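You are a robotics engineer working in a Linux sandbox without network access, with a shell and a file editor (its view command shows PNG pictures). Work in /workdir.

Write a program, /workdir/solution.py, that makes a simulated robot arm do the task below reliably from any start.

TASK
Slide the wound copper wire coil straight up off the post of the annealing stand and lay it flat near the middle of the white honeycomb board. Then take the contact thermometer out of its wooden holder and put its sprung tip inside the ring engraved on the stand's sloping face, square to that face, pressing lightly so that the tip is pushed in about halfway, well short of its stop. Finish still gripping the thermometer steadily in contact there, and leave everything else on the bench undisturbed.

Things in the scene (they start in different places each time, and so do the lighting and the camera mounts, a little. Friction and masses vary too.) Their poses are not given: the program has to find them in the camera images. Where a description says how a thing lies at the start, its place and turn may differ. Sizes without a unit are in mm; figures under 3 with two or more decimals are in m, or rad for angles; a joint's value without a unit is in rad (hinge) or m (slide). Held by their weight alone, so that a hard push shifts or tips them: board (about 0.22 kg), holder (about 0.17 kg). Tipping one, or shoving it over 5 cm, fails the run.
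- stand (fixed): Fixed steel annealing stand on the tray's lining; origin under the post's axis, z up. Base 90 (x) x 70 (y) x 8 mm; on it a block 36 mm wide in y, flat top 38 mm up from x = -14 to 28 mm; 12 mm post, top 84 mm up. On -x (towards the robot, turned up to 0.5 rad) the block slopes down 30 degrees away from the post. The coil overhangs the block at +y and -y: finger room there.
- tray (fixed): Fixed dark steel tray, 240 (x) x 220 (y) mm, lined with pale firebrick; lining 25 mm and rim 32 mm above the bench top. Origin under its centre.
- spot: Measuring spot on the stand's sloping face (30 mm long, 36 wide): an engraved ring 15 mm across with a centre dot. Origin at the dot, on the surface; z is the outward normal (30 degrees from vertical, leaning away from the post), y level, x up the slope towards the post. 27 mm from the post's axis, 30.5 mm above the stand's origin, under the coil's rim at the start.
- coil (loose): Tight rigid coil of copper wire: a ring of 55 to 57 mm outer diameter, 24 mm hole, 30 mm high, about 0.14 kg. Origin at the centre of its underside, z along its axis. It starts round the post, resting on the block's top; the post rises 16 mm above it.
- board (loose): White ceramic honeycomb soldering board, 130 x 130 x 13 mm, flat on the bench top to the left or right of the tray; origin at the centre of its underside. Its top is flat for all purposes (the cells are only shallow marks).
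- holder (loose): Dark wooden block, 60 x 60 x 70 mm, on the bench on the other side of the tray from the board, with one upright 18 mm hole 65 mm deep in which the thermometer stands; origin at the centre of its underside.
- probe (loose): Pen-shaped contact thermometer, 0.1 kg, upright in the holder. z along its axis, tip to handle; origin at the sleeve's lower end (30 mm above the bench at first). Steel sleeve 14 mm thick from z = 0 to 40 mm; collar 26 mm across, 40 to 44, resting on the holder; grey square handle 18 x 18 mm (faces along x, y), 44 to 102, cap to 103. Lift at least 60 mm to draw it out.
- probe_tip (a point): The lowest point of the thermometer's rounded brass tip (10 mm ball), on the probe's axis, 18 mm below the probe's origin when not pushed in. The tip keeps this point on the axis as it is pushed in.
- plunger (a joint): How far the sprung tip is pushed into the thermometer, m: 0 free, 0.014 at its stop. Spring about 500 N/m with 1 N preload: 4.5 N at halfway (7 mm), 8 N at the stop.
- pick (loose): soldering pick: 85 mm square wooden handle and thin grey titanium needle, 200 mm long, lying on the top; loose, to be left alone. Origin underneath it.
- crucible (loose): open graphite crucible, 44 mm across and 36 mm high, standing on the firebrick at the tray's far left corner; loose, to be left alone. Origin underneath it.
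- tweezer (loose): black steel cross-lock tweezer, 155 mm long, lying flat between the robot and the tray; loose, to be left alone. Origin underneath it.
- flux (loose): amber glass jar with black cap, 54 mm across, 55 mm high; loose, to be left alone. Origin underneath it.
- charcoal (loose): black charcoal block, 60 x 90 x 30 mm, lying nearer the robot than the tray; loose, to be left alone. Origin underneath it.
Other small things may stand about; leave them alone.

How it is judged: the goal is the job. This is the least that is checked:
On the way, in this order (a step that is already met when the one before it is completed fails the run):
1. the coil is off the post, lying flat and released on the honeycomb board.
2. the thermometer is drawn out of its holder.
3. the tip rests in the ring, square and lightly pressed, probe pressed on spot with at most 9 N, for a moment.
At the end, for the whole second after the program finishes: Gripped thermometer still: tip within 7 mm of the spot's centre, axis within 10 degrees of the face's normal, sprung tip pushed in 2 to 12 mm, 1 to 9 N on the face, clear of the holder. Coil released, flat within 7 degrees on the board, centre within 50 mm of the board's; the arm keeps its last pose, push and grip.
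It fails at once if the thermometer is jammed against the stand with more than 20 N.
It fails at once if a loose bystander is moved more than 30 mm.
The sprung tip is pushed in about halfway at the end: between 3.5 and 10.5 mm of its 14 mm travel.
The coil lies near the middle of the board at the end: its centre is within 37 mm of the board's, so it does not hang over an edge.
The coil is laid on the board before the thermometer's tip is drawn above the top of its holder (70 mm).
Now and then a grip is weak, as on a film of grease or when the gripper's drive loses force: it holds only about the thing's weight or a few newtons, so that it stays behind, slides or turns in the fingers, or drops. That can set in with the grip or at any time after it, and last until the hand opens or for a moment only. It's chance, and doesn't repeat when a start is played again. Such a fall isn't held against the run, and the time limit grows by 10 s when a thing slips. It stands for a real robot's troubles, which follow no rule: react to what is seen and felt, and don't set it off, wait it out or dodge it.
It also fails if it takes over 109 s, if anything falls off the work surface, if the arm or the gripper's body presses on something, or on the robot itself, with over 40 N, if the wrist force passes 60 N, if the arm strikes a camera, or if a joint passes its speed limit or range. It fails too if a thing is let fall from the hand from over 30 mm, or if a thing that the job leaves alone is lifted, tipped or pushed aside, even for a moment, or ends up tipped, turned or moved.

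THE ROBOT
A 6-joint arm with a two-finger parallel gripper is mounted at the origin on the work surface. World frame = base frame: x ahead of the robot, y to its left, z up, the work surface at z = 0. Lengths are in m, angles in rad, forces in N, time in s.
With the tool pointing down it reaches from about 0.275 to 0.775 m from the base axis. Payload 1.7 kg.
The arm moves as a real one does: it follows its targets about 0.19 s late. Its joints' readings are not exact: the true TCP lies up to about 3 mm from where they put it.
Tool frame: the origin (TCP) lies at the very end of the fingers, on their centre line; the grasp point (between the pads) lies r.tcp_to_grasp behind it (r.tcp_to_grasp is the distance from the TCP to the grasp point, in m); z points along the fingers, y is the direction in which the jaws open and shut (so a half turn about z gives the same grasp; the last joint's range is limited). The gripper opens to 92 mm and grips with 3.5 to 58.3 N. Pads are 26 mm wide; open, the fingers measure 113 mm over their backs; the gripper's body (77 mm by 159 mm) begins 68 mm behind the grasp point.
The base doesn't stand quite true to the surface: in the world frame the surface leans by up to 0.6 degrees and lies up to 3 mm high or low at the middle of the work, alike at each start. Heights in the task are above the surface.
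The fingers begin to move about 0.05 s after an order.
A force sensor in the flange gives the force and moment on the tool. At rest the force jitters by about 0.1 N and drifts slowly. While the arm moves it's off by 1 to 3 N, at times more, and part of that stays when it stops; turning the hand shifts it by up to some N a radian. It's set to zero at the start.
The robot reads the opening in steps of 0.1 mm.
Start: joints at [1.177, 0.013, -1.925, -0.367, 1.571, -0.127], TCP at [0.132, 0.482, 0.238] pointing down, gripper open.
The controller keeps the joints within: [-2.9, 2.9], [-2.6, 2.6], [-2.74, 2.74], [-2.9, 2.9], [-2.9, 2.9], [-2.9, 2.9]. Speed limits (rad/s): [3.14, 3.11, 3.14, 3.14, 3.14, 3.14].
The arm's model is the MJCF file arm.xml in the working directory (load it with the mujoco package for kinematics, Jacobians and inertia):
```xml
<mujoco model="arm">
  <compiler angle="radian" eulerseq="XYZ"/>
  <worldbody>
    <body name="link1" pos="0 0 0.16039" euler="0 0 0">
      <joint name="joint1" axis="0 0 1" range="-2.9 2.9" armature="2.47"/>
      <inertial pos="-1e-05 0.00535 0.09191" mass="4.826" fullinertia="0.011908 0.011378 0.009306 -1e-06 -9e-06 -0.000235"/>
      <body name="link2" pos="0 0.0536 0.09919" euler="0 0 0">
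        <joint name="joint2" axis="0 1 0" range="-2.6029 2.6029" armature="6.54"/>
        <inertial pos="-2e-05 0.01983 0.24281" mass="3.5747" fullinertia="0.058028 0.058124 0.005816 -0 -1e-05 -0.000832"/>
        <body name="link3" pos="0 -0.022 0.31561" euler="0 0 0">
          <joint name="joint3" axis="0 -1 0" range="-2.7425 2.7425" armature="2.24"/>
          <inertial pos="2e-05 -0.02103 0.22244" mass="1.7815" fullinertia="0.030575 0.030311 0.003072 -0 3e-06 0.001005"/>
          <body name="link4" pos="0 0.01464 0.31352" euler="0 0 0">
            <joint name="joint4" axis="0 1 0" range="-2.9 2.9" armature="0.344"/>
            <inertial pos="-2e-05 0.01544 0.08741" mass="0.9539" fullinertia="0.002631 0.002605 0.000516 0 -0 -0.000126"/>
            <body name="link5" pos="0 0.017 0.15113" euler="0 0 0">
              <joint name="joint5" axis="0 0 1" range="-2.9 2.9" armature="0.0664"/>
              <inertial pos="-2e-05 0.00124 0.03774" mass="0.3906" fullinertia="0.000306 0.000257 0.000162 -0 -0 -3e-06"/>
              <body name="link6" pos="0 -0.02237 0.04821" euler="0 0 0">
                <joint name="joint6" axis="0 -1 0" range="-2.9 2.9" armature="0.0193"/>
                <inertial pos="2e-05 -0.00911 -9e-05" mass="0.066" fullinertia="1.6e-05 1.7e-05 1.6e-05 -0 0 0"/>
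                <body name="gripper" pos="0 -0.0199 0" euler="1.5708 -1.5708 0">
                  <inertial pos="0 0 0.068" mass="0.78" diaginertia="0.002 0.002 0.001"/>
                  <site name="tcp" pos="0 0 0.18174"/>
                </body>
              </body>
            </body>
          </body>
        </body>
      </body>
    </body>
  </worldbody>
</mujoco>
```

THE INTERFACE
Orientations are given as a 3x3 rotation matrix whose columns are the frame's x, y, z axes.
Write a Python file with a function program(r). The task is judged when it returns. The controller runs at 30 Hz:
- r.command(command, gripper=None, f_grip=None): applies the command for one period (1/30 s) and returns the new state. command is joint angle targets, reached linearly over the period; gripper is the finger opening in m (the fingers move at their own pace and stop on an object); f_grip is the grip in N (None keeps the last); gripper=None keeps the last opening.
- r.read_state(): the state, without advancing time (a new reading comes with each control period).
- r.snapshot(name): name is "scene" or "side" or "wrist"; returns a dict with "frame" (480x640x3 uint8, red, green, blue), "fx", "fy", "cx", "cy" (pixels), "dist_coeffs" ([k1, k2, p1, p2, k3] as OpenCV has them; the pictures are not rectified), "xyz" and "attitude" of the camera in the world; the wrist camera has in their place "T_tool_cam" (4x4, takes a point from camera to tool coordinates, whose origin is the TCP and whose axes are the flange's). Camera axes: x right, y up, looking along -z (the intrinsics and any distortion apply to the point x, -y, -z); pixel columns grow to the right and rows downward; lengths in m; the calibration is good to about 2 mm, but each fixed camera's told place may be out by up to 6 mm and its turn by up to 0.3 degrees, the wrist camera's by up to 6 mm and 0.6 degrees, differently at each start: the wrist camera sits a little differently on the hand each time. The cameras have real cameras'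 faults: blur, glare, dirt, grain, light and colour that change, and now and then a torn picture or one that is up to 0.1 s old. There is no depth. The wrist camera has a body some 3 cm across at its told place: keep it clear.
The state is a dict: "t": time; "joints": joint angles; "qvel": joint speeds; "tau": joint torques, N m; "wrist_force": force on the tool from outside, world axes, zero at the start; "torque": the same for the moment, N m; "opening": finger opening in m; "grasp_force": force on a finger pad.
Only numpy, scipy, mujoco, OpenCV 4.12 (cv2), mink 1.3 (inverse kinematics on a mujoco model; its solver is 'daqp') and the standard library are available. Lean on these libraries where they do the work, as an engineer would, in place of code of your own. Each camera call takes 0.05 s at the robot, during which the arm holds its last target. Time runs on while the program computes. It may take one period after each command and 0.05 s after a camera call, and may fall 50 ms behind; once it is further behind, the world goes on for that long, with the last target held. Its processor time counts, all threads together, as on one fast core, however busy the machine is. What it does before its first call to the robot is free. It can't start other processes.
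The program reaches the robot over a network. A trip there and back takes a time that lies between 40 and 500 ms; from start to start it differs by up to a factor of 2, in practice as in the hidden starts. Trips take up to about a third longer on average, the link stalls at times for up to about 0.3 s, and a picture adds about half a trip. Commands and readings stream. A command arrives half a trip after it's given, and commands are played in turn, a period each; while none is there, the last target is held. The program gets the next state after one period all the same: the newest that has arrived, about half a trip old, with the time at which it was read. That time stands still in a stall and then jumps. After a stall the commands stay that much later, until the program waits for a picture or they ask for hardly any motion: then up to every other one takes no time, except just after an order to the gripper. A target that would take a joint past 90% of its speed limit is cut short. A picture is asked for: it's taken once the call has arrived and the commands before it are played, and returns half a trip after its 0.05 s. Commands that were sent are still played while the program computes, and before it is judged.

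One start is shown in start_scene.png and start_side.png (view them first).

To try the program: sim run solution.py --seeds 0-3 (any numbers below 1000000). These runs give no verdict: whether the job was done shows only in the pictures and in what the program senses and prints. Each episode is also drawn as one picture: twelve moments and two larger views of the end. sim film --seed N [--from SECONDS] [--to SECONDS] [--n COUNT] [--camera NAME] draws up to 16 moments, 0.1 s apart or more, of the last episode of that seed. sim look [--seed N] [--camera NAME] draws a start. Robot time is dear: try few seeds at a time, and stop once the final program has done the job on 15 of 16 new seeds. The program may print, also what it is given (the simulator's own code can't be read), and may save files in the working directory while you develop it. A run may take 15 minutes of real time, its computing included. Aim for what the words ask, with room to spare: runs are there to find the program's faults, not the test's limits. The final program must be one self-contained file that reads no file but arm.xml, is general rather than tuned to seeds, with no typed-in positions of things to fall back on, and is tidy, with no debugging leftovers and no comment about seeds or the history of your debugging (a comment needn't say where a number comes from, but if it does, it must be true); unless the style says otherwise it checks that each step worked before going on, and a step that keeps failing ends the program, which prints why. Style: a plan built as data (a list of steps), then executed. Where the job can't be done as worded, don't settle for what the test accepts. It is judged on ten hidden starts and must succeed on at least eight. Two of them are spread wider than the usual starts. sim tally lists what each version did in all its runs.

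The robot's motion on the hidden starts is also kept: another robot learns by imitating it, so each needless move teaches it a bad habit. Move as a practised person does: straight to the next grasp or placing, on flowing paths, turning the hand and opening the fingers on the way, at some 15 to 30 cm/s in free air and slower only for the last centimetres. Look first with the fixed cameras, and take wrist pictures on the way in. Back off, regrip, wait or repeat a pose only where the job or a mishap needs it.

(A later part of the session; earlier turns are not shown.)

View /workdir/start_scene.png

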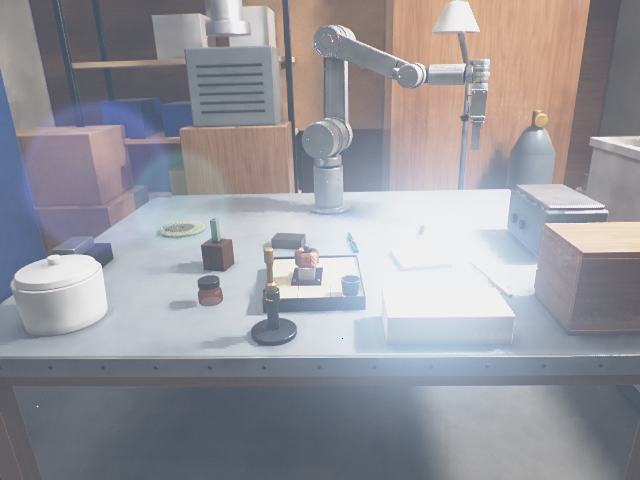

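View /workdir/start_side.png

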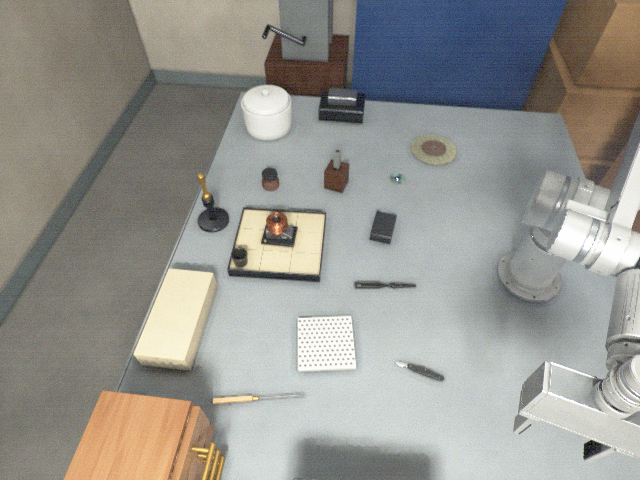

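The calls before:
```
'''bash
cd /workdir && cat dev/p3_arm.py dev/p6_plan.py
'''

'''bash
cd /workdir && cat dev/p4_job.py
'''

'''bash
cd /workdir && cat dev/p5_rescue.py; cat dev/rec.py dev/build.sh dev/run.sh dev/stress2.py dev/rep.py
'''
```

```text

# ---------------------------------------------------------------- motion

class Mishap(Exception):
    """A step's check has failed."""


class Dropped(Mishap):
    """The thing has left the fingers."""


def require(condition, reason):
    if not condition:
        raise Mishap(reason)


@dataclass
class Leg:
    """A straight move. It starts, with its order to the fingers if it has one, once the leg
    before has `blend` metres or less to go."""
    goal: np.ndarray
    speed: float = 0.28
    blend: float = 0.0
    opening: float = None


def ease(distance, speed, least_time=0.0):
    """The share of a move done after each period: smooth ramps round a steady speed."""
    ramp = float(np.clip(1.6 * speed, 0.2, 0.45))
    cruise = max(distance / speed, least_time)
    if cruise < ramp:
        cruise = ramp = max(np.sqrt(cruise * ramp), 0.1)
    t = (np.arange(np.ceil((cruise + ramp) / DT)) + 0.5) * DT
    rate = np.sin(np.pi / 2 * np.clip(np.minimum(t, cruise + ramp - t) / ramp, 0, 1)) ** 2
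    return np.cumsum(rate) / rate.sum()


def path(start, legs, turn_speed=1.2):
    """Tool poses and finger orders, one a period. Overlapping legs add up to a rounded corner."""
    moves, orders, here, first, to_go = [], {}, start, 0, np.zeros(0)
    for leg in legs:
        slide = leg.goal[:3, 3] - here[:3, 3]
        turn = Rotation.from_matrix(leg.goal[:3, :3] @ here[:3, :3].T).as_rotvec()
        share = ease(np.linalg.norm(slide), leg.speed, np.linalg.norm(turn) / turn_speed)
        first += max(np.count_nonzero(to_go >= leg.blend), len(to_go) - len(share))
        moves.append((first, share, slide, turn))
        if leg.opening is not None:
            orders[first] = leg.opening
        here, to_go = leg.goal, (1 - share) * max(np.linalg.norm(slide), 0.1 * np.linalg.norm(turn))
    for tick in range(first + len(to_go)):
        T = start.copy()
        for begin, share, slide, turn in moves:
            done = share[min(tick - begin, len(share) - 1)] if tick >= begin else 0.0
            T[:3, :3] = pose(rotvec=done * turn)[:3, :3] @ T[:3, :3]
            T[:3, 3] += done * slide
        yield T, orders.get(tick)


class Arm:
    """Streams tool poses to the robot and keeps its latest readings."""

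    def __init__(self, r):
        self.r = r
        model = mujoco.MjModel.from_xml_path("arm.xml")
        self.solver, self.measured = mink.Configuration(model), mink.Configuration(model)
        self.task = mink.FrameTask("tcp", "site", position_cost=1.0, orientation_cost=0.3,
                                   lm_damping=0.1)
        self.limits = [mink.ConfigurationLimit(model)]
        self.state = r.read_state()
        self.q = np.array(self.state["joints"])
        self.target = self.tcp()

    def tcp(self):
        self.measured.update(np.array(self.state["joints"]))
        return self.measured.get_transform_frame_to_world("tcp", "site").as_matrix()

    def force(self):
        return np.array(self.state["wrist_force"])

    def solve(self, T, q, rounds):
        """Joint angles near q for a tool pose, or None if it is out of reach."""
        self.solver.update(q)
        self.task.set_target(mink.SE3.from_matrix(T))
        for _ in range(rounds):
            velocity = mink.solve_ik(self.solver, [self.task], DT, "daqp", 1e-7, limits=self.limits)
            self.solver.integrate_inplace(velocity, DT)
        return self.solver.q if np.linalg.norm(self.task.compute_error(self.solver)) < 0.005 else None

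    def reaches(self, *poses):
        """Whether the arm can take the poses without being stretched out or folded into itself."""
        for T in poses:
            outward = bearing(T[:3, 3])
            twist = outward - nearest_turn(yaw_of(T), outward, 2 * np.pi)
            elbow_up = np.array([outward, 0.4, -2.0, -0.8, np.pi / 2, np.clip(twist, -2.8, 2.8)])
            q = self.solve(T, elbow_up, 20)
            if q is None or not -2.66 < q[2] < -0.5 or abs(q[3]) > 2.45:
                return False
        return True

    def step(self, T, opening=None, grip=None):
        q = self.solve(T, self.q, 2)
        require(q is not None, "the move leads out of the arm's reach")
        self.q, self.target = q, T
        self.state = self.r.command(q, opening, grip)

    def move(self, legs, until=None):
        """Follow the legs; False if `until` cut the move short."""
        for T, opening in path(self.target, legs):
            self.step(T, opening)
            if until and until():
                return False
        return True

    def hold(self, seconds, opening=None, grip=None):
        """Stay put; returns the mean force over the time."""
        forces = []
        for _ in range(round(seconds / DT)):
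            self.step(self.target, opening, grip)
            opening = grip = None
            forces.append(self.force())
        return np.mean(forces, axis=0)

    def settle(self, within):
        """Wait for the readings to come near the target; the link's delay lets the rest die away."""
        for _ in range(round(1.2 / DT)):
            self.step(self.target)
            if np.linalg.norm(self.tcp()[:3, 3] - self.target[:3, 3]) < within:
                break

    def creep(self, direction, limit, speed, lead, until):
        """Feel along a line until something is felt; False if nothing is within `limit`.

        The orders never run more than `lead` ahead of the readings, so that the overshoot is
        the same however slow the link is.
        """
        start, gone = self.target, 0.0
        for _ in range(round(12 / DT)):
            if until():
                return True
            reached = (self.tcp()[:3, 3] - start[:3, 3]) @ direction
            if reached > limit - 0.5 * MM:
                break
            gone = min(limit, gone + np.clip(12 * (reached + lead - gone), 0, speed) * DT)
            self.step(shifted(start, gone * direction))
        return False

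    def close(self, opening, grip):
        """Close the fingers and return the width at which they stop."""
        self.hold(0.2, opening, grip)
        touching = 0
        for _ in range(round(2 / DT)):
            touching += self.state["grasp_force"] > 1
            shut = self.state["opening"] < opening + 1 * MM
            if shut or touching > 4 or self.state["grasp_force"] > 0.6 * grip:
                break
            self.step(self.target)
        return self.state["opening"]

    def let_go(self, opening):
        self.step(self.target, opening)
        for _ in range(round(1.5 / DT)):
            if self.state["opening"] > opening - 4 * MM:
                break
            self.step(self.target)


# ---------------------------------------------------------------- the plan

@dataclass
class Step:
    """An action and where to go on: `then` (or the name the action returns, or else the next
    step) if its checks pass, `if_failed` (or the step itself) or `if_dropped` if they do not."""
    name: str
    action: callable
    then: str = None
    if_failed: str = None
    if_dropped: str = None


FIND_COIL, FIND_PROBE, RESEAT = "find the coil", "find the thermometer", "reseat the thermometer"
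DONE, MOST_FAILURES = "done", 5

PLAN = [
    Step("survey the bench", Job.survey_bench),
    Step("measure the camera's mount", Job.measure_mount),
    Step("sight the coil", Job.sight_coil, if_failed=FIND_COIL),
    Step("reach for the coil", Job.reach_coil, if_failed=FIND_COIL),
    Step("grip the coil", Job.grip_coil, if_failed=FIND_COIL),
    Step("carry the coil", Job.carry_coil, if_failed="grip the coil", if_dropped=FIND_COIL),
    Step("sight the board", Job.sight_board, if_dropped=FIND_COIL),
    Step("lay the coil", Job.lay_coil, if_failed="sight the board"),
    Step("check the coil", Job.check_coil_laid, if_failed=FIND_COIL),
    Step("sight the thermometer", Job.sight_probe, if_failed=FIND_PROBE),
    Step("reach for the thermometer", Job.reach_probe, if_failed="sight the thermometer"),
    Step("grip the thermometer", Job.grip_probe, if_failed=FIND_PROBE),
    Step("bring the thermometer", Job.bring_probe, if_failed="grip the thermometer",
         if_dropped=FIND_PROBE),
    Step("aim the tip", Job.aim_probe, if_failed=RESEAT, if_dropped=FIND_PROBE),
    Step("press the tip", Job.press_probe, if_failed="back off", if_dropped=FIND_PROBE),
    Step("check the contact", Job.check_contact, then=DONE, if_failed="back off",
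         if_dropped=FIND_PROBE),
    # Reached only after a mishap:
    Step("back off", Job.back_off, then="press the tip", if_failed=RESEAT),
    Step(RESEAT, Job.reseat_probe, then="sight the thermometer", if_dropped=FIND_PROBE),
    Step(FIND_COIL, Job.find_coil),
    Step(FIND_PROBE, Job.find_probe, if_failed="sight the thermometer"),
    Step("pick up the thermometer", Job.pick_up_probe, then="grip the thermometer", if_failed=FIND_PROBE),
]


def program(r):
    job = Job(r)
    names = [step.name for step in PLAN]
    failures = dict.fromkeys(names, 0)
    name = names[0]
    while name != DONE:
        index = names.index(name)
        step = PLAN[index]
        try:
            name = step.action(job) or step.then or names[index + 1]
        except Mishap as mishap:
            print(f"{job.arm.state['t']:.1f} s, {step.name}: {mishap}")
            failures[step.name] += 1
            if failures[step.name] >= MOST_FAILURES:
                print(f"Giving up: the step '{step.name}' keeps failing.")
                return
            name = (step.if_dropped if isinstance(mishap, Dropped) else step.if_failed) or step.name
    print("Done: the coil lies on the board and the thermometer is held in the ring.")
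```

```text

# ---------------------------------------------------------------- the job

WIDE_OPEN, COIL_OPEN, PROBE_OPEN = 92 * MM, 76 * MM, 50 * MM
COIL_SHUT, PROBE_SHUT = 44 * MM, 8 * MM
COIL_GRIP, PROBE_GRIP, LIGHT_GRIP = 16.0, 22.0, 6.0
COIL_VIEW, PROBE_VIEW = 0.165, 0.185
COIL_IN_HAND = hand_down((0, 0, -7.5 * MM), 0)
STANDOFF = 45 * MM


class Job:
    """What is known about the bench and the hand, and the steps that act on it."""

    def __init__(self, r):
        self.r, self.arm = r, Arm(r)
        self.stand = self.spot = self.tray = self.board = self.holder = None
        self.coil = self.probe = None
        self.mount = None           # the wrist camera in the tool frame
        self.in_hand = None         # the thing in hand, in the tool frame
        self.twist = 0.0            # its turn about its own axis at the place it is brought to
        self.collar_gap = 5 * MM    # between the fingertips and the thermometer's collar
        self.unloaded = []          # force readings along the spot's normal before contact
        self.misses = 0             # presses that went wrong with this grip
        self.lost_at = None         # the tool's pose when a thing was last let go or lost
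        self.searched = []          # places where a fallen coil was looked for in vain
        self.first_view = None      # the side picture from the start
        self.overview = None        # the wrist picture in which a fallen thermometer was found

    # -- looking

    def look(self, within=3 * MM):
        """A wrist picture with the arm at rest, and the tool's pose in it."""
        self.arm.settle(within)
        shot = self.r.snapshot("wrist")
        self.arm.state = self.r.read_state()
        tcp = self.arm.tcp()
        view = View(shot, tcp @ self.mount)
        view.hand = fingers(self.arm.state["opening"], tcp)
        return view, tcp

    def measure(self, find, what, within=3 * MM):
        """The result of find(view, tcp), with a fresh picture if it gives None."""
        for _ in range(2):
            found = find(*self.look(within))
            if found is not None:
                return found
        raise Mishap(f"the wrist camera cannot make out {what}")

    def fixed_views(self):
        return [View(self.r.snapshot(name)) for name in ("side", "scene")]

    def survey_bench(self):
        views = self.fixed_views()
        self.first_view = views[0]
        maps = [likeness(view) for view in views]

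        def find(name, look, height, allowed, shape, level=0.0, turn_step=0.15, patch=1):
            places = candidates(views, [m[look] for m in maps], height, allowed, patch)
            T, score = survey(views, places, shape, level, turn_step)
            require(score > 0.33, f"the fixed cameras cannot make out the {name}")
            return T

        self.stand = find("stand", "copper", LINING_Z + BLOCK_TOP + 0.7 * COIL_HEIGHT,
                          lambda p: np.abs(p[..., 1]) < 0.25, STAND_WITH_COIL, LINING_Z)
        middle = self.stand[1, 3]
        self.holder = find("holder", "wood", 0.6 * HOLDER_TOP,
                           lambda p: np.abs(p[..., 1] - middle) > 0.11, HOLDER_FROM_AFAR)
        side = np.sign(middle - self.holder[1, 3])
        self.board = find("board", "cells", BOARD_TOP, lambda p: (p[..., 1] - middle) * side > 0.13,
                          BOARD_FROM_AFAR, turn_step=0.1, patch=25)

    def measure_mount(self):
        shot = self.r.snapshot("wrist")
        told = np.array(shot["T_tool_cam"])
        view, shape = View(shot, told), pads(self.r.read_state()["opening"])
        T = search(view, shape, np.eye(4), 12 * MM, step=2)
        T, score = refine(view, shape, T, (4 * MM,) * 3 + (0.002,) * 3, (8, 5, 3, 2), np.eye(4))
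        require(score > 0.7, "the wrist camera cannot make out the finger pads")
        self.mount = np.linalg.inv(T) @ told

    # -- handling

    def travel(self, goal, opening):
        """With an empty hand: rise clear of what stands near and go over to a goal up high."""
        here = self.arm.target
        rise = goal[2, 3] - 20 * MM - here[2, 3]
        legs = [Leg(shifted(here, rise * UP))] if rise > 10 * MM else []
        self.arm.move(legs + [Leg(goal, blend=max(10 * MM, rise - 70 * MM), opening=opening)])

    def reach(self, goal):
        """Slide the open fingers round a thing, giving way if they meet something."""
        arm, start = self.arm, self.arm.target
        if Rotation.from_matrix(goal[:3, :3] @ start[:3, :3].T).magnitude() > 0.65:
            arm.move([Leg(goal @ pose((0, 0, -70 * MM)), 0.2)])
            arm.settle(5 * MM)
            start = arm.target
        rest = arm.force()
        legs = [Leg(goal @ pose((0, 0, -15 * MM)), 0.2), Leg(goal, 0.07, blend=8 * MM)]
        if not arm.move(legs, until=lambda: (arm.force() - rest) @ goal[:3, 2] < -10):
            arm.move([Leg(start, 0.2)])
            raise Mishap("the fingers met something on the way in")
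        arm.settle(10 * MM)

    def holds(self, width):
        return abs(self.arm.state["opening"] - width) < 4 * MM

    def check_held(self, width, name):
        if not self.holds(width):
            self.lost_at = self.arm.tcp()
            raise Dropped(f"the {name} slipped out of the fingers")

    def carry(self, legs, width, grip, name):
        """Lift and carry a thing. If the grip is felt to fade as it leaves its seat, set it back."""
        arm, seat = self.arm, self.arm.target

        def trouble():
            faded = arm.state["grasp_force"] < 0.55 * grip
            return not self.holds(width) or (faded and arm.target[2, 3] < seat[2, 3] + 35 * MM
                                             and apart(arm.target, seat) < 1 * MM)

        if arm.move(legs, trouble):
            return
        self.check_held(width, name)
        arm.step(arm.target, grip=LIGHT_GRIP)
        arm.move([Leg(seat, 0.1)])
        arm.hold(0.2)
        arm.let_go(width + 18 * MM)
        raise Mishap(f"the grip on the {name} faded")

    # -- the coil

    def sight_coil(self):
        def find(view, _):
            stand = search(view, STAND_WITH_COIL, self.stand, 30 * MM, (-0.15, 0, 0.15), step=2.5)
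            stand, base_seen = refine(view, STAND + masks(COIL_ON_BLOCK), stand,
                                      (0.01, 0.01, 0, 0, 0, 0.1), (6, 3, 2))
            coil = search(view, COIL, stand @ pose((0, 0, BLOCK_TOP + COIL_HEIGHT / 2)), 7 * MM)
            coil, coil_seen = refine(view, COIL, coil, (4 * MM, 4 * MM, 0, 0, 0, 0))
            return (stand, coil) if base_seen > 0.3 and coil_seen > 0.35 else None

        self.travel(hand_down((*self.stand[:2, 3], COIL_VIEW), yaw_of(self.stand)), WIDE_OPEN)
        self.stand, self.coil = self.measure(find, "the coil on its post")
        self.in_hand = COIL_IN_HAND

    def reach_coil(self):
        self.reach(self.coil @ np.linalg.inv(self.in_hand))

    def grip_coil(self):
        width = self.arm.close(COIL_SHUT, COIL_GRIP)
        if not self.holds(2 * COIL_RADIUS):
            self.lost_at = self.arm.tcp()
            self.arm.let_go(COIL_OPEN)
            raise Mishap(f"the fingers closed to {width / MM:.0f} mm, not on the coil")

    def coil_over_board(self, height):
        """The tool pose that holds the coil level, `height` above the board's middle."""
        centre = self.board[:3, 3] + (BOARD_TOP + height + COIL_HEIGHT / 2) * UP
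        return upright(centre, self.twist) @ np.linalg.inv(self.in_hand)

    def choose_twist(self, wanted, poses):
        """Turn the held thing about its own axis no more than it takes to reach poses()."""
        for turn in (0, 0.6, -0.6, 1.2, -1.2, 1.7, -1.7, 0):
            self.twist = wanted + turn
            if self.arm.reaches(*poses()):
                break

    def carry_coil(self):
        self.choose_twist(yaw_of(self.arm.target), lambda: [self.coil_over_board(0)])
        here, over = self.arm.target, self.coil_over_board(20 * MM)
        clear = min(self.stand[2, 3] + POST_TOP + COIL_HEIGHT,
                    max(here[2, 3], over[2, 3]) + 0.6 * apart(here, over) + 15 * MM)
        legs = [Leg(at_height(here, clear + 20 * MM), 0.15),
                Leg(at_height(over, clear - 10 * MM), blend=20 * MM),
                Leg(over, 0.2, blend=min(50 * MM, 0.25 * apart(here, over)))]
        self.carry(legs, 2 * COIL_RADIUS, COIL_GRIP, "coil")

    def coil_in_view(self, view, tcp):
        """Where the held coil is: it may have slid down in the fingers, or have been gripped askew."""
        held = tcp @ self.in_hand
        coil = matches(view, COIL, [held], np.arange(4, -24, -1.5)[:, None] * MM * UP)[0]
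        coil, seen = refine(view, COIL, coil, (2 * MM, 1 * MM, 8 * MM, 0, 0, 0), (4, 3, 2), held)
        if seen < 0.4:
            moves = lattice(range(-14, 15, 2), range(-16, 25, 2)) * MM @ tcp[:3, [0, 2]].T
            coil = matches(view, COIL, [held], moves)[0]
            coil, seen = refine(view, COIL, coil, (4 * MM, 4 * MM, 4 * MM, 0, 0, 0))
        return coil if seen > 0.3 else held

    def sight_board(self):
        """Measure the coil's height over the board. If glare hides the board's edges, the fixed
        cameras' estimate stands: it is good enough for a landing made by feel."""
        view, tcp = self.look(5 * MM)
        self.check_held(2 * COIL_RADIUS, "coil")
        coil = self.coil_in_view(view, tcp)
        self.in_hand = np.linalg.inv(tcp) @ coil
        view.hand.append(cylinder(COIL_RADIUS, -COIL_HEIGHT / 2, COIL_HEIGHT / 2, coil))
        for reach, enough in ((22 * MM, 0.5), (60 * MM, 0.7)):
            board = search(view, BOARD, self.board, reach, (-0.06, 0, 0.06), step=2.5)
            board, seen = refine(view, BOARD, board, (0.01, 0.01, 4 * MM, 0, 0, 0.1), (8, 4, 2))
            if seen > enough:
                self.board = board
                break

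    def lay_coil(self):
        arm, rest = self.arm, self.arm.force()[2]

        def landed():
            return arm.force()[2] > rest + 3 or not self.holds(2 * COIL_RADIUS)

        arm.move([Leg(self.coil_over_board(2 * MM), 0.07)], until=lambda: arm.force()[2] > rest + 6)
        require(arm.creep(-UP, 18 * MM, 0.012, 3.5 * MM, landed), "the coil did not meet the board")
        self.lost_at = arm.tcp()
        arm.step(at_height(arm.target, arm.tcp()[2, 3] + 1 * MM))
        arm.hold(0.07)
        arm.hold(0.25, COIL_OPEN)

    def lies_on_board(self, coil):
        off = apply(np.linalg.inv(self.board), coil[:3, 3]) - (BOARD_TOP + COIL_HEIGHT / 2) * UP
        return np.hypot(*off[:2]) < 22 * MM and abs(off[2]) < 7 * MM and coil[2, 2] > 0.99

    def check_coil_laid(self):
        def find(view, _):
            coil = search(view, COIL, self.board @ pose((0, 0, BOARD_TOP + COIL_HEIGHT / 2)),
                          20 * MM, step=3)
            coil, seen = refine(view, COIL, coil, (0.01, 0.01, 2 * MM, 0, 0, 0), (6, 3, 2))
            return coil if seen > 0.42 and self.lies_on_board(coil) else None

        self.coil = self.measure(find, "the coil flat on the board's middle", 6 * MM)
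        self.lost_at = None

    # -- the thermometer

    def sight_probe(self):
        def find(view, _):
            holder = search(view, HOLDER, self.holder, 33 * MM, (-0.15, 0, 0.15), step=2.5)
            holder, block_seen = refine(view, HOLDER, holder, (0.01, 0.01, 1 * MM, 0, 0, 0.1), (6, 3, 2))
            standing = holder @ pose((0, 0, PROBE_Z))
            probe = search(view, PROBE_HEAD, standing, 3 * MM, np.arange(-0.75, 0.8, 0.125))
            probe, head_seen = refine(view, PROBE_HEAD, probe, (2 * MM, 2 * MM, 0, 0, 0, 0.1))
            if block_seen > 0.35 and head_seen > 0.42:
                return holder, probe
            # Until it has been handled it can only be standing in the holder's hole.
            return (holder, standing) if block_seen > 0.45 and self.probe is None else None

        yaw = nearest_turn(yaw_of(self.holder), yaw_of(self.stand), np.pi / 2)
        self.travel(hand_down((*self.holder[:2, 3], PROBE_VIEW), yaw), PROBE_OPEN)
        self.holder, probe = self.measure(find, "the thermometer in its holder")
        self.probe = upright(probe[:3, 3], nearest_turn(yaw_of(probe), yaw, np.pi / 2))

    def reach_probe(self):
        """Come down round the handle, slanted if a straight grip would fold the elbow too far."""
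        self.spot, self.twist = self.stand @ SPOT_ON_STAND, 0.0
        for slant in np.arange(0, 0.8, 0.15):
            height = COLLAR_TOP + self.collar_gap + 13 * MM * np.sin(slant)
            grasp = pose((0, 0, height + 15 * MM)) @ pitched(slant) @ hand_down((0, 0, -15 * MM), 0)
            self.in_hand = np.linalg.inv(grasp)
            grasp = self.probe @ grasp
            way = [T for T, _ in path(grasp, self.way_to_spot(grasp))]
            if self.arm.reaches(*way[:30:-12], self.tip_over(self.spot, 0)):
                break
        self.reach(grasp)

    def grip_probe(self):
        width = self.arm.close(PROBE_SHUT, PROBE_GRIP)
        if not self.holds(HANDLE_SIDE):
            self.lost_at = self.arm.tcp()
            self.collar_gap += 3 * MM
            self.arm.let_go(PROBE_OPEN)
            raise Mishap(f"the fingers closed to {width / MM:.0f} mm, not on the handle")
        self.misses = 0

    def tip_over(self, target, height):
        """The tool pose that holds the thermometer along a frame's z, its free tip `height` up."""
        return target @ upright((0, 0, height - TIP_Z), self.twist) @ np.linalg.inv(self.in_hand)

    def way_to_spot(self, start):
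        top = at_height(start, self.holder[2, 3] + 0.205)
        legs = [Leg(top, 0.18)]
        if top[:3, 0] @ unit(top[:3, 3] * [1, 1, 0]) < -0.1:
            # Unwind first: the shortest turn could run the last joint into its limit.
            legs.append(Leg(hand_down(top[:3, 3], bearing(top[:3, 3])), blend=40 * MM))
        return legs + [Leg(self.tip_over(self.spot, STANDOFF + 45 * MM), blend=20 * MM),
                       Leg(self.tip_over(self.spot, STANDOFF), 0.15, blend=45 * MM)]

    def bring_probe(self):
        self.spot = self.stand @ SPOT_ON_STAND
        self.choose_twist(0, lambda: [self.tip_over(self.spot, h) for h in (0, STANDOFF)])
        self.carry(self.way_to_spot(self.arm.target), HANDLE_SIDE, PROBE_GRIP, "thermometer")

    def probe_in_hand(self, view, tcp):
        """The thermometer's pose in the tool frame, however it has slid or turned, or None."""
        def fit(guess):
            T, seen = refine(view, PROBE, guess, (2 * MM, 0.3 * MM, 2 * MM, 0.003, 0.015, 0))
            return T, seen - min(0.06, 2 * angle_between(T[:3, 2], held[:3, 2]))

        self.check_held(HANDLE_SIDE, "thermometer")
        held, pivot = tcp @ self.in_hand, tcp @ pose((0, 0, -self.r.tcp_to_grasp))
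        view.hand.append(cylinder(6 * MM, BLOCK_TOP, POST_TOP, self.stand))
        for turns, across, along in ((3, 4, range(-8, 9, 2)), (20, 13, range(-26, 47, 2))):
            guesses = [pivot @ pitched(0.035 * k) @ np.linalg.inv(pivot) @ held
                       for k in range(-turns, turns + 1)]
            moves = lattice(range(-across, across + 1), along) * MM @ tcp[:3, [0, 2]].T
            probe, seen = best_fit(map(fit, [held] + matches(view, PROBE, guesses, moves)[:2]))
            if seen > 0.52:
                break
        view.hand[-1:] = [cylinder(13 * MM, 40 * MM, PROBE_TOP, probe),
                          cylinder(7 * MM, -10 * MM, 40 * MM, probe)]
        return np.linalg.inv(tcp) @ probe if seen > 0.38 else None

    def stand_in_view(self, view):
        """The stand's pose in a view past the thermometer, or None."""
        stand = search(view, STAND, self.stand, 7 * MM)
        stand, seen = refine(view, STAND, stand, (4 * MM, 4 * MM, 0, 0, 0, 0.01))
        return stand if seen > 0.4 else None

    def aim_probe(self):
        def find(view, tcp):
            in_hand, stand = self.probe_in_hand(view, tcp), self.stand_in_view(view)
            if stand is not None:
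                self.stand = stand
            spot = self.stand @ SPOT_ON_STAND
            ring = search(view, RING, spot, (6 if stand is None else 4) * MM, step=0.7)
            ring, seen = refine(view, RING, ring, (2 * MM, 2 * MM, 0, 0, 0, 0), (2, 1.5))
            if in_hand is None or (seen < 0.4 and stand is None):
                return None
            return in_hand, ring if seen >= 0.4 else spot

        in_hand, self.spot = self.measure(find, "the thermometer and the ring", 2.5 * MM)
        turned = np.degrees(angle_between(in_hand[:3, 2], self.in_hand[:3, 2]))
        self.in_hand = in_hand
        require(turned < 20, f"the thermometer has turned {turned:.0f} degrees in the fingers")
        if turned > 5:
            self.arm.move([Leg(self.tip_over(self.spot, 30 * MM), 0.1)])
            self.arm.settle(3 * MM)

    def push(self, force):
        """How hard the tip presses, given a reading of the force sensor."""
        return force @ self.spot[:3, 2] - np.median(self.unloaded)

    def press_further(self, force):
        """Move along the normal by as much as brings the spring from `force` to halfway."""
        arm, normal = self.arm, self.spot[:3, 2]
        under_way = (arm.tcp()[:3, 3] - arm.target[:3, 3]) @ normal
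        further = (HALFWAY_FORCE - force) / SPRING - under_way
        arm.move([Leg(shifted(arm.target, -further * normal), 0.015)])

    def press_probe(self):
        arm, normal = self.arm, self.spot[:3, 2]
        self.unloaded = [arm.force() @ normal]

        def pressed(limit):
            self.check_held(HANDLE_SIDE, "thermometer")
            if self.push(arm.force()) < PRELOAD:
                self.unloaded.append(arm.force() @ normal)
            return self.push(arm.force()) > limit

        arm.move([Leg(self.tip_over(self.spot, 6 * MM), 0.08),
                  Leg(self.tip_over(self.spot, -3 * MM), 0.018, blend=5 * MM)],
                 until=lambda: pressed(HALFWAY_FORCE))
        require(arm.creep(-normal, 25 * MM, 0.012, 5.5 * MM, lambda: pressed(2.2)),
                "the tip did not meet the face")
        self.press_further(self.push(arm.force()))

    def check_contact(self):
        """See that the tip is in the ring and square, and trim the push if the feel is off."""
        def find(view, tcp):
            in_hand, stand = self.probe_in_hand(view, tcp), self.stand_in_view(view)
            if stand is not None:
                self.stand, self.spot = stand, stand @ np.linalg.inv(self.stand) @ self.spot
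            return None if in_hand is None else (in_hand, np.linalg.inv(self.spot) @ tcp @ in_hand)

        for _ in range(10):
            self.in_hand, probe = self.measure(find, "the thermometer in the fingers", 1.5 * MM)
            force = self.push(self.arm.hold(0.25))
            self.check_held(HANDLE_SIDE, "thermometer")
            off = np.linalg.norm(probe[:3, 3] - probe[2, 3] / probe[2, 2] * probe[:3, 2])
            lean = np.degrees(angle_between(probe[:3, 2], UP))
            state = f"the tip is {off / MM:.1f} mm from the dot and {lean:.1f} degrees off square"
            require(off < 4.5 * MM and lean < 6, state)
            if abs(force - HALFWAY_FORCE) < 0.8:
                print(f"{state}, pressed with {force:.1f} N")
                return
            self.press_further(force)
        raise Mishap(f"the push does not settle ({force:.1f} N)")
```

```text
    # -- after a mishap

    def back_off(self):
        """Lift the tip off the face and line it up afresh; repeated misses call for a new grip."""
        self.misses += 1
        self.arm.move([Leg(shifted(self.arm.target, 20 * MM * self.spot[:3, 2]), 0.08),
                       Leg(self.tip_over(self.spot, 18 * MM), 0.08, blend=8 * MM)])
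        require(self.misses < 3, "the thermometer does not stay put in the fingers")
        self.arm.settle(2 * MM)

    def reseat_probe(self):
        """Stand the thermometer in its holder again, so that it can be gripped afresh."""
        def find(view, tcp):
            in_hand = self.probe_in_hand(view, tcp)
            holder, seen = refine(view, EMPTY_HOLDER, search(view, EMPTY_HOLDER, self.holder, 6 * MM),
                                  (4 * MM, 4 * MM, 0, 0, 0, 0.05))
            return (in_hand, holder) if in_hand is not None and seen > 0.3 else None

        def mouth():
            return upright(self.holder[:3, 3] + HOLDER_TOP * UP, yaw_of(self.stand))

        def dropped():
            return not self.holds(HANDLE_SIDE)

        self.choose_twist(0, lambda: [self.tip_over(mouth(), h) for h in (-55 * MM, 45 * MM)])
        arm, over = self.arm, self.tip_over(mouth(), 45 * MM)
        top = max(arm.target[2, 3] + 50 * MM, over[2, 3] + 20 * MM)
        arm.move([Leg(at_height(arm.target, top), 0.15), Leg(at_height(over, top), 0.2, blend=15 * MM),
                  Leg(over, 0.1, blend=20 * MM)], dropped)
        for height in (12 * MM, 8 * MM):
            self.in_hand, self.holder = self.measure(find, "the thermometer over its holder")
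            arm.move([Leg(self.tip_over(mouth(), height), 0.08)], dropped)
        rest = arm.hold(0.4)[2]
        stuck = arm.creep(-UP, 36 * MM, 0.025, 10 * MM, lambda: arm.force()[2] > rest + 2.5)
        require(not stuck, "the thermometer does not enter its holder")
        arm.move([Leg(self.tip_over(mouth(), TIP_Z - 35 * MM), 0.06)])
        arm.settle(3 * MM)
        arm.let_go(PROBE_OPEN)

    def find_tray(self):
        if self.tray is None:
            tray = search(self.first_view, TRAY, upright((*self.stand[:2, 3], 0)), 80 * MM,
                          np.arange(-0.4, 0.41, 0.05))
            self.tray, _ = refine(self.first_view, TRAY, tray, (0.01, 0.01, 0, 0, 0, 0.1), (2, 1.5))

    def surroundings(self):
        """The solids that the hand must keep clear of when it reaches for a fallen thing."""
        x, y = TRAY_SIZE / 2
        solids = [box(*TRAY_SIZE, 0, LINING_Z, self.tray)]
        for side in (-1, 1):
            solids += [box(6 * MM, 2 * y, 0, RIM_Z, self.tray @ pose((side * (x - 3 * MM), 0, 0))),
                       box(2 * x, 6 * MM, 0, RIM_Z, self.tray @ pose((0, side * (y - 3 * MM), 0)))]
        crucible = self.tray @ pose((x - 32 * MM, y - 32 * MM, LINING_Z))
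        return solids + [cylinder(30 * MM, 0, 36 * MM, crucible),
                         box(90 * MM, 70 * MM, 0, 8 * MM, self.stand @ pose((-3 * MM, 0, 0))),
                         box(68 * MM, 36 * MM, 0, BLOCK_TOP, self.stand @ pose((-6 * MM, 0, 0))),
                         cylinder(6 * MM, 0, POST_TOP, self.stand),
                         box(BOARD_SIDE, BOARD_SIDE, 0, BOARD_TOP, self.board),
                         box(HOLDER_SIDE, HOLDER_SIDE, 0, HOLDER_TOP, self.holder),
                         cylinder(13 * MM, 0, PROBE_Z + PROBE_TOP, self.holder)]

    def support_under(self, point):
        """The height of the flat surface under a point: lining, board or bench."""
        for frame, size, top in ((self.tray, TRAY_SIZE, LINING_Z), (self.board, BOARD_SIDE, BOARD_TOP)):
            if np.all(np.abs(apply(np.linalg.inv(frame), point)[:2]) < size / 2):
                return frame[2, 3] + top
        ends = np.array(sorted([self.board[1:3, 3], self.holder[1:3, 3]], key=lambda end: end[0]))
        return np.interp(point[1], ends[:, 0], ends[:, 1])

    def obstruction(self, view, grasp, opening):
        """How badly a grasp is in the way of known solids, and of dark things in the picture."""
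        if not self.arm.reaches(grasp, shifted(grasp, 70 * MM * UP)):
            return np.inf
        across, along = lattice(np.linspace(-13, 13, 5), [2, 6, 11]).T * MM
        tips = np.vstack([np.c_[across, side * (opening / 2 + along), 0 * across] for side in (-1, 1)])
        palm = lattice(np.linspace(-39, 39, 9), np.linspace(-80, 80, 17)) * MM @ np.eye(3)[:2]
        hand = np.vstack([tips - back * MM * UP for back in range(0, 80, 10)]
                         + [palm - back * MM * UP for back in (79, 94)])
        struck = sum(solid.contains(apply(grasp, hand), 2 * MM).sum() for solid in self.surroundings())
        light = view.channels["light"]
        under = sample(light, view.project(apply(grasp, tips))[None])[0]
        return struck + np.sum(under < np.median(light[:300]) - 0.6) / 3

    def choose_coil_grasp(self, view, coil):
        """The grasp from which a coil at any tilt can be laid level; sets coil and in_hand."""
        axis = coil[:3, 2] * np.sign(coil[2, 2])
        tilt, outward = angle_between(axis, UP), bearing(coil[:3, 3])
        options = []
        if tilt < 0.2:
            for turn in np.arange(-1.5, 1.6, 0.25):
                options.append((upright(coil[:3, 3], outward + turn), COIL_IN_HAND, abs(turn)))
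        else:
            for up in (axis, -axis) if tilt > 1.3 else (axis,):
                yaw = nearest_turn(bearing(up), outward, np.pi)
                lean = np.arctan2(up[0] * np.cos(yaw) + up[1] * np.sin(yaw), up[2])
                for share in (0.5, 0.35, 0.65) if tilt > 0.7 else (1.0, 0.5, 0.0):
                    depth = 7 * MM if share == 1 else 3 * MM
                    grasp = pitched((share - 1) * lean) @ hand_down((0, 0, -depth), 0)
                    options.append((upright(coil[:3, 3], yaw) @ pitched(lean), np.linalg.inv(grasp),
                                    len(options) * 0.2))
        costs = [cost + self.obstruction(view, T @ np.linalg.inv(in_hand), COIL_OPEN)
                 for T, in_hand, cost in options]
        require(min(costs) < np.inf, "the coil lies out of reach")
        self.coil, self.in_hand, _ = options[np.argmin(costs)]

    def loose_coil(self, view, near):
        """The pose of a coil lying anyhow near a place, or None."""
        def allowed(p):
            return (distances(p, [near]) < 0.09) & (distances(p, [self.holder[:3, 3]]) > 0.045)

        red = view.channels["red"]
        copper = cv2.blur(np.clip(red - np.median(red), 0, 0.8), (31, 31))
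        found = candidates([view], [copper], near[2], allowed, patch=7)
        if not found:
            return None
        pixel, floor = view.project(found[0][1]), self.support_under(found[0][1])
        ticks = np.arange(-9, 9.1, 1.5) * MM
        moves = lattice(ticks, ticks) @ np.eye(3)[:2]
        flat = [pose(view.point_at(pixel, z + COIL_HEIGHT / 2))
                for z in (0, BOARD_TOP, LINING_Z, LINING_Z + BLOCK_TOP)]
        leaning = [upright(view.point_at(pixel, floor + rise), yaw) @ pitched(tilt)
                   for rise in (25 * MM, 40 * MM) for tilt in (0.4, 0.8, 1.2, 1.57)
                   for yaw in np.arange(12) * np.pi / 6]
        level, level_seen = refine(view, LOOSE_COIL, matches(view, LOOSE_COIL, flat, moves)[0],
                                   (4 * MM, 4 * MM, 4 * MM, 0, 0, 0), (5, 3, 2))
        tilted, tilted_seen = best_fit(
            refine(view, LOOSE_COIL, T, (4 * MM, 4 * MM, 4 * MM, 0.2, 0.2, 0), (6, 4, 3, 2))
            for T in matches(view, LOOSE_COIL, leaning, moves)[:5])
        if max(level_seen, tilted_seen) < 0.45:
            return None
        coil = tilted if tilted_seen > level_seen + 0.06 else level
        # Its size in the picture is a poor guide to its height: go by what it rests on.
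        resting = (self.support_under(coil[:3, 3]) + COIL_HEIGHT / 2 * abs(coil[2, 2])
                   + COIL_RADIUS * np.hypot(*coil[:2, 2]))
        if abs(coil[2, 3] - resting) < 18 * MM:
            coil[:3, 3] = view.point_at(view.project(coil[:3, 3]), resting)
        return coil

    def find_coil(self):
        """Find the coil wherever it has got to, and say which step takes it from there."""
        lost_at, self.lost_at = self.lost_at, None
        if lost_at is not None and apart(lost_at, self.stand) < 12 * MM:
            return "sight the coil"
        self.find_tray()
        if lost_at is not None and lost_at[2, 3] < 60 * MM:
            place = np.r_[lost_at[:2, 3], 30 * MM]
        else:
            self.travel(at_height(self.arm.target, max(COIL_VIEW, self.arm.target[2, 3])), WIDE_OPEN)
            views, ruled_out = self.fixed_views(), [self.holder[:3, 3]] + self.searched
            places = candidates(views, [likeness(view)["copper"] for view in views], 40 * MM,
                                lambda p: distances(p, ruled_out) > 55 * MM)
            require(places, "the fixed cameras cannot find the coil")
            place = places[0][1]
        for _ in range(3):
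            self.travel(hand_down((*place[:2], COIL_VIEW), bearing(place)), COIL_OPEN)
            view, _ = self.look()
            coil = self.loose_coil(view, place)
            if coil is not None:
                if apart(coil, pose(place)) < 30 * MM:
                    break
                place = coil[:3, 3]
        if coil is None:
            self.searched.append(place)
            raise Mishap("the coil is not where it seemed to be")
        if self.lies_on_board(coil):
            return "sight the thermometer"
        if apart(coil, self.stand) < 10 * MM and abs(coil[2, 2]) > 0.98:
            return "sight the coil"
        self.choose_coil_grasp(view, coil)
        return "reach for the coil"

    def lying_probe(self, view):
        """The pose of a thermometer lying anywhere in a view, found by its brass ball, or None."""
        brass = view.channels["red"] + view.channels["yellow"]
        brass = cv2.GaussianBlur(brass, (0, 0), 2.5) - cv2.GaussianBlur(brass, (0, 0), 7)
        brass[420:] = 0  # the gripper's own body
        peaks = np.argwhere((brass == maximum_filter(brass, 15)) & (brass > 0.03))
        lying = pitched(-np.pi / 2) @ pose((0, 0, -TIP_Z - BALL_RADIUS))
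        guesses = []
        for row, column in sorted(peaks, key=lambda p: -brass[tuple(p)])[:14]:
            floor = self.support_under(view.point_at((column, row), 20 * MM))
            ball = view.point_at((column, row), floor + 14 * MM)
            for sector in np.arange(12) * np.pi / 6:
                outline = Outline(view, LYING_PROBE, upright(ball, sector) @ lying, pixels=5)
                poses = [upright(ball, sector + turn) @ lying for turn in np.arange(-0.25, 0.26, 0.025)]
                if len(outline.points) > 30:
                    scores = outline.response(np.stack([outline.pixels(T) for T in poses], 1))[1].mean(0)
                    guesses.append((poses[scores.argmax()], scores.max()))
        guesses.sort(key=lambda guess: -guess[1] * collar_shows(view, guess[0]))
        fits = [refine(view, LYING_PROBE, T, (4 * MM, 4 * MM, 4 * MM, 0.05, 0.05, 0), (6, 4, 2))
                for T, _ in guesses[:6]]
        probe, seen = best_fit([(None, 0.0)] + [(T, seen * collar_shows(view, T)) for T, seen in fits])
        return probe if seen > 0.42 else None

    def find_probe(self):
        """Find the thermometer wherever it has got to, and say which step takes it from there."""
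        lost_at, self.lost_at = self.lost_at, None
        if lost_at is not None and apart(lost_at, self.holder) < 12 * MM and lost_at[2, 3] > HOLDER_TOP:
            return "sight the thermometer"
        self.find_tray()
        place = (self.holder if lost_at is None else lost_at)[:3, 3]
        for offset in ((-0.03, 0), (-0.13, 0), (0.07, 0.1), (0.07, -0.1)):
            over = apply(upright(place, bearing(place)), (*offset, 0))
            over[:2] *= np.clip(np.hypot(*over[:2]), 0.32, 0.72) / np.hypot(*over[:2])
            self.travel(hand_down((*over[:2], 0.22), bearing(over)), WIDE_OPEN)
            view, _ = self.look()
            probe = self.lying_probe(view)
            if probe is not None:
                self.probe, self.overview = probe, view
                return "pick up the thermometer"
        raise Mishap("the thermometer is nowhere to be seen")

    def lying_grasp(self, lean):
        """The tool's pose and yaw for the lying handle, leaning back from the tip; sets in_hand."""
        handle = apply(self.probe, (0, 0, 61 * MM))
        axis, outward = -self.probe[:3, 2], bearing(handle) - 0.1
        yaw = outward + np.clip(nearest_turn(bearing(axis), outward, 2 * np.pi) - outward, -2.75, 2.75)
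        grasp = upright(handle, yaw) @ pitched(-lean) @ hand_down((0, 0, -1 * MM), 0)
        probe = upright(handle, yaw) @ pitched(-np.pi / 2 - np.arcsin(axis[2])) @ pose((0, 0, -61 * MM))
        self.in_hand = np.linalg.inv(grasp) @ probe
        return grasp, yaw

    def pick_up_probe(self):
        """Bring the fingers round the lying handle, slanted so that the tip can still be aimed."""
        def find(view, _):
            probe = matches(view, LYING_PROBE, [self.probe @ pitched(k * 0.1) for k in range(-3, 4)],
                            lattice(*[np.arange(-12, 13) * MM] * 2) @ self.probe[:3, :2].T)[0]
            probe, seen = refine(view, LYING_PROBE, probe, (5 * MM,) * 3 + (0.1, 0.1, 0), (8, 5, 3, 2),
                                 others=[self.overview])
            return probe if seen > 0.3 else None

        arm, opening = self.arm, 42 * MM
        costs = {}
        for lean in (0.78, 0.55, 0.35, 0.15):
            grasp = shifted(self.lying_grasp(lean)[0], 3 * MM * UP)
            costs[lean] = self.obstruction(self.overview, grasp, opening) - 4 * lean
        lean = min(costs, key=costs.get)
        require(costs[lean] < np.inf, "the thermometer lies out of reach")
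        grasp, yaw = self.lying_grasp(lean)
        self.lost_at = grasp
        arm.move([Leg(hand_down((*grasp[:2, 3], COIL_VIEW), yaw), opening=opening),
                  Leg(shifted(grasp, 70 * MM * UP), 0.15, blend=40 * MM)])
        self.probe = self.measure(find, "the fallen thermometer")
        grasp, _ = self.lying_grasp(lean)
        rest = arm.force()[2]

        def touched():
            return arm.force()[2] > rest + 3

        arm.move([Leg(shifted(grasp, 40 * MM * UP), 0.1),
                  Leg(shifted(grasp, 8 * MM * UP), 0.06, blend=15 * MM)], until=touched)
        if arm.creep(-UP, 8 * MM, 0.012, 3 * MM, touched):
            stopped = arm.tcp()[2, 3] + 1.5 * MM
            arm.move([Leg(at_height(arm.target, stopped), 0.05)])
            require(stopped < grasp[2, 3] + 9 * MM, "the fingers met something on the way in")
            self.in_hand = np.linalg.inv(arm.target) @ grasp @ self.in_hand
        arm.hold(0.2)


_program=program; _refine=refine; _fits=[]; _R=[None]
def refine(view,shape,*a,**k):
    T,s=_refine(view,shape,*a,**k)
    name=next((n for n,v in globals().items() if v is shape),'stand' if shape[0].solid is BASE else 'pads')
    _fits.append((len(_R[0].shots)-1,name,T,s,view.T)); return T,s
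class _Rec:
    def __init__(s,r): s.r=r; s.tcp_to_grasp=r.tcp_to_grasp; s.log=[]; s.shots=[]; s.seat=None; s.open=0; s.done=set(); s.m=mujoco.MjModel.from_xml_path('arm.xml'); s.d=mujoco.MjData(s.m); s.rng=np.random.default_rng()
    def read_state(s): return s.r.read_state()
    def command(s,q,gripper=None,f_grip=None):
        if INJECT:
            s.d.qpos[:]=q; mujoco.mj_kinematics(s.m,s.d); p=s.d.site_xpos[0].copy()
            if gripper is not None:
                kind={COIL_SHUT:'coil',PROBE_SHUT:'probe'}.get(gripper)
                s.seat=(kind,p,s.rng.uniform(*INJECT[kind]),gripper) if kind in INJECT and kind not in s.done else None
            elif s.seat and np.linalg.norm((p-s.seat[1])[:2])>s.seat[2]:
                print('INJECT',s.seat[0],round(s.seat[2],3)); s.done.add(s.seat[0]); gripper=s.seat[3]+.018; s.back=s.seat[3]; s.seat=None; s.open=6
            elif s.open:
                s.open-=1
                if not s.open: gripper=s.back
        st=s.r.command(q,gripper,f_grip); s.log.append((np.array(q),gripper,f_grip,st)); return st
    def snapshot(s,n):
        p=s.r.snapshot(n); s.shots.append((n,p,s.r.read_state(),len(s.log))); return p
def program(r):
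    import pickle
    R=_R[0]=_Rec(r)
    try:
        _program(R); R.end=r.snapshot('side'); pickle.dump((R.shots[0][1],R.end),open('data/end_%d.pk'%int(abs(R.shots[0][1]['xyz'][0])*1e6),'wb'))
    except SystemExit: pass
    finally:
        k=int(abs(R.shots[0][1]['xyz'][0])*1e6)
        pickle.dump((R.log,R.shots,_fits),open('data/r_%d.pkl'%k,'wb')); print('FILE r_%d.pkl'%k)

INJECT={}
cd /workdir; cat dev/p1_head.py dev/p2_vision.py dev/p3_arm.py dev/p4_job.py dev/p5_rescue.py dev/p6_plan.py > solution.py; cat solution.py dev/rec.py > dev/x.py; echo "$1" >> dev/x.py
#!/bin/bash
# run.sh prog seeds tag
cd /workdir; sim run $1 --seeds $2 > /tmp/o.txt 2>&1; cat /tmp/o.txt
python - "$3" <<'P'
import re,os,sys
for blk in re.split(r'(?m)^(?=seed \d+:)',open('/tmp/o.txt').read()):
    m=re.match(r'seed (\d+):.*?FILE (\S+)',blk,re.S)
    if m: os.rename('data/'+m[2],'data/%s%s.pkl'%(sys.argv[1],m[1]))
P
import sys,pickle,copy; sys.path.insert(0,'dev')
from plot import fk
exec(open('solution.py').read())
from multiprocessing import Pool
from types import SimpleNamespace as NS
Y,X=np.mgrid[:480,:640]
def degrade(p,mode,rng):
    p=dict(p); f=p['frame'].astype(float); u=np.array([335,270])+rng.normal(0,35,2); r2=(X-u[0])**2+(Y-u[1])**2
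    if mode=='dirt': a=.75*np.exp(-(r2/45**2)**2)[...,None]; f=f*(1-a)+a*f.mean((0,1))
    elif mode=='glare': a=.65*np.exp(-r2/130**2)[...,None]; f=f*(1-a)+a*np.array([235,245,255])
    elif mode=='dark': f=f*min(1,55/f.mean())+rng.normal(0,4,f.shape)
    elif mode=='over': f=f*255/np.median(f)
    elif mode=='blur': f=cv2.GaussianBlur(f,(0,0),1.5)
    elif mode=='torn': k=int(u[1]); f[k:]=np.roll(f[k:],12,1)
    p['frame']=np.uint8(np.clip(f,0,255)); return p
def run(n,mode):
    rng=np.random.default_rng(hash((n,mode))%2**32); log,sh,fits=pickle.load(open(f'data/{n}.pkl','rb'))
    first=lambda nm:next(f[0] for f in fits if f[1]==nm and f[0]>2)
    j=Job.__new__(Job); j.fixed_views=lambda:[View(sh[k][1]) for k in(0,1)]; j.survey_bench(); j.travel=lambda*a:None; j.probe=None
    j.r=NS(snapshot=lambda n:degrade(sh[2][1],mode,rng),read_state=lambda:sh[2][2],tcp_to_grasp=.0115); j.arm=NS(move=lambda*a:0,settle=lambda*a:0); out={}; j.twist=0
    def at(k):
        def look(*a):
            H=fk(sh[k][2]['joints']); v=View(degrade(sh[k][1],mode,rng),H@j.mount); j.arm.state=sh[k][2]; v.hand=fingers(sh[k][2]['opening'],H); return v,H
        j.look=look
    try:
        j.measure_mount(); out['mount']=apply(np.array(sh[2][1]['T_tool_cam'])@np.linalg.inv(j.mount),(0,0,.06))
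        j.mount=np.linalg.inv(next(f[2] for f in fits if f[1]=='pads'))@np.array(sh[2][1]['T_tool_cam'])
        at(3); j.sight_coil(); out['coil']=j.coil[:3,3]; out['stand']=j.stand[:3,3]
        at(first('BOARD')); j.sight_board(); out['board']=j.board[:3,3]; out['inh']=j.in_hand[:3,3]
        at(first('BOARD')+1); j.check_coil_laid()
        at(first('HOLDER')); j.sight_probe(); out['probe']=j.probe[:3,3]; out['yaw']=np.array([yaw_of(j.probe)*.02])
        j.in_hand=hand_down((0,0,.049),0) if n!='d7' else np.linalg.inv(pose((0,0,.066))@pitched(.15)@hand_down((0,0,-.015),0))
        at(first('RING')); j.aim_probe(); out['spot']=j.spot[:3,3]; out['tip']=apply(j.in_hand,(0,0,-.018))*[1,1,.4]
    except Mishap as m: out['err']=str(m)
    return out
def one(n):
    ref=run(n,'none'); L=[]
    for mode in('dirt','glare','dark','over','blur','torn'):
        o=run(n,mode); L.append((n,mode,{k:(v if k=='err' else round(float(np.linalg.norm(v-ref[k]))*1e3,1)) for k,v in o.items() if k=='err' or np.linalg.norm(v-ref[k])>.0025}))
    return L
if __name__=='__main__':
    for L in Pool(4).map(one,sys.argv[1:]):
        for x in L:
            if x[2]: print(x)
import sys; sys.path.insert(0,'dev')
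from t1 import *
from plot import fk
def report(n,verbose=True):
    log,sh,fits=pickle.load(open(f'data/{n}.pkl','rb')); ims={}
    print('==',n)
    for k,name,T,s,C in fits:
        if sh[k][0]!='wrist': continue
        H=fk(sh[k][2]['joints']); G=np.linalg.inv(H)@T
        if verbose: print(' %2d t=%.1f %-10s %s yaw %.2f s=%.2f'%(k,sh[k][2]['t'],name,(T[:3,3]*1e3).round(1),yaw_of(T),s), ('tool %s tilt %.1f'%((G[:3,3]*1e3).round(1),np.degrees(np.arctan2(G[0,2],-G[2,2]))) if name in('COIL','PROBE','LOOSE_COIL') else ''))
        if name=='pads': continue
        v=View(sh[k][1],C@View.FLIP); v.hand=fingers(sh[k][2]['opening'],H)
        if k not in ims: ims[k]=cv2.resize((255*(sh[k][1]['frame'][:,:,::-1]/255)**.7).astype(np.uint8),None,fx=2,fy=2,interpolation=cv2.INTER_CUBIC)
        shape=globals().get(name,STAND+masks(COIL_ON_BLOCK))
        for u in Outline(v,shape,T,5).pixels(T): cv2.circle(ims[k],tuple(np.int32((u+.5)*2)),1,(0,255,0),-1)
    return [cv2.resize(i[220:900,460:900],None,fx=.72,fy=.72,interpolation=cv2.INTER_AREA) for i in ims.values()]
if __name__=='__main__':
    R=[report(n) for n in sys.argv[1:]]; c=max(map(len,R)); 
    mont(sum([r+[r[0]*0]*(c-len(r)) for r in R],[]),c if len(R)>1 else min(c,6),'/tmp/m.png')
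```

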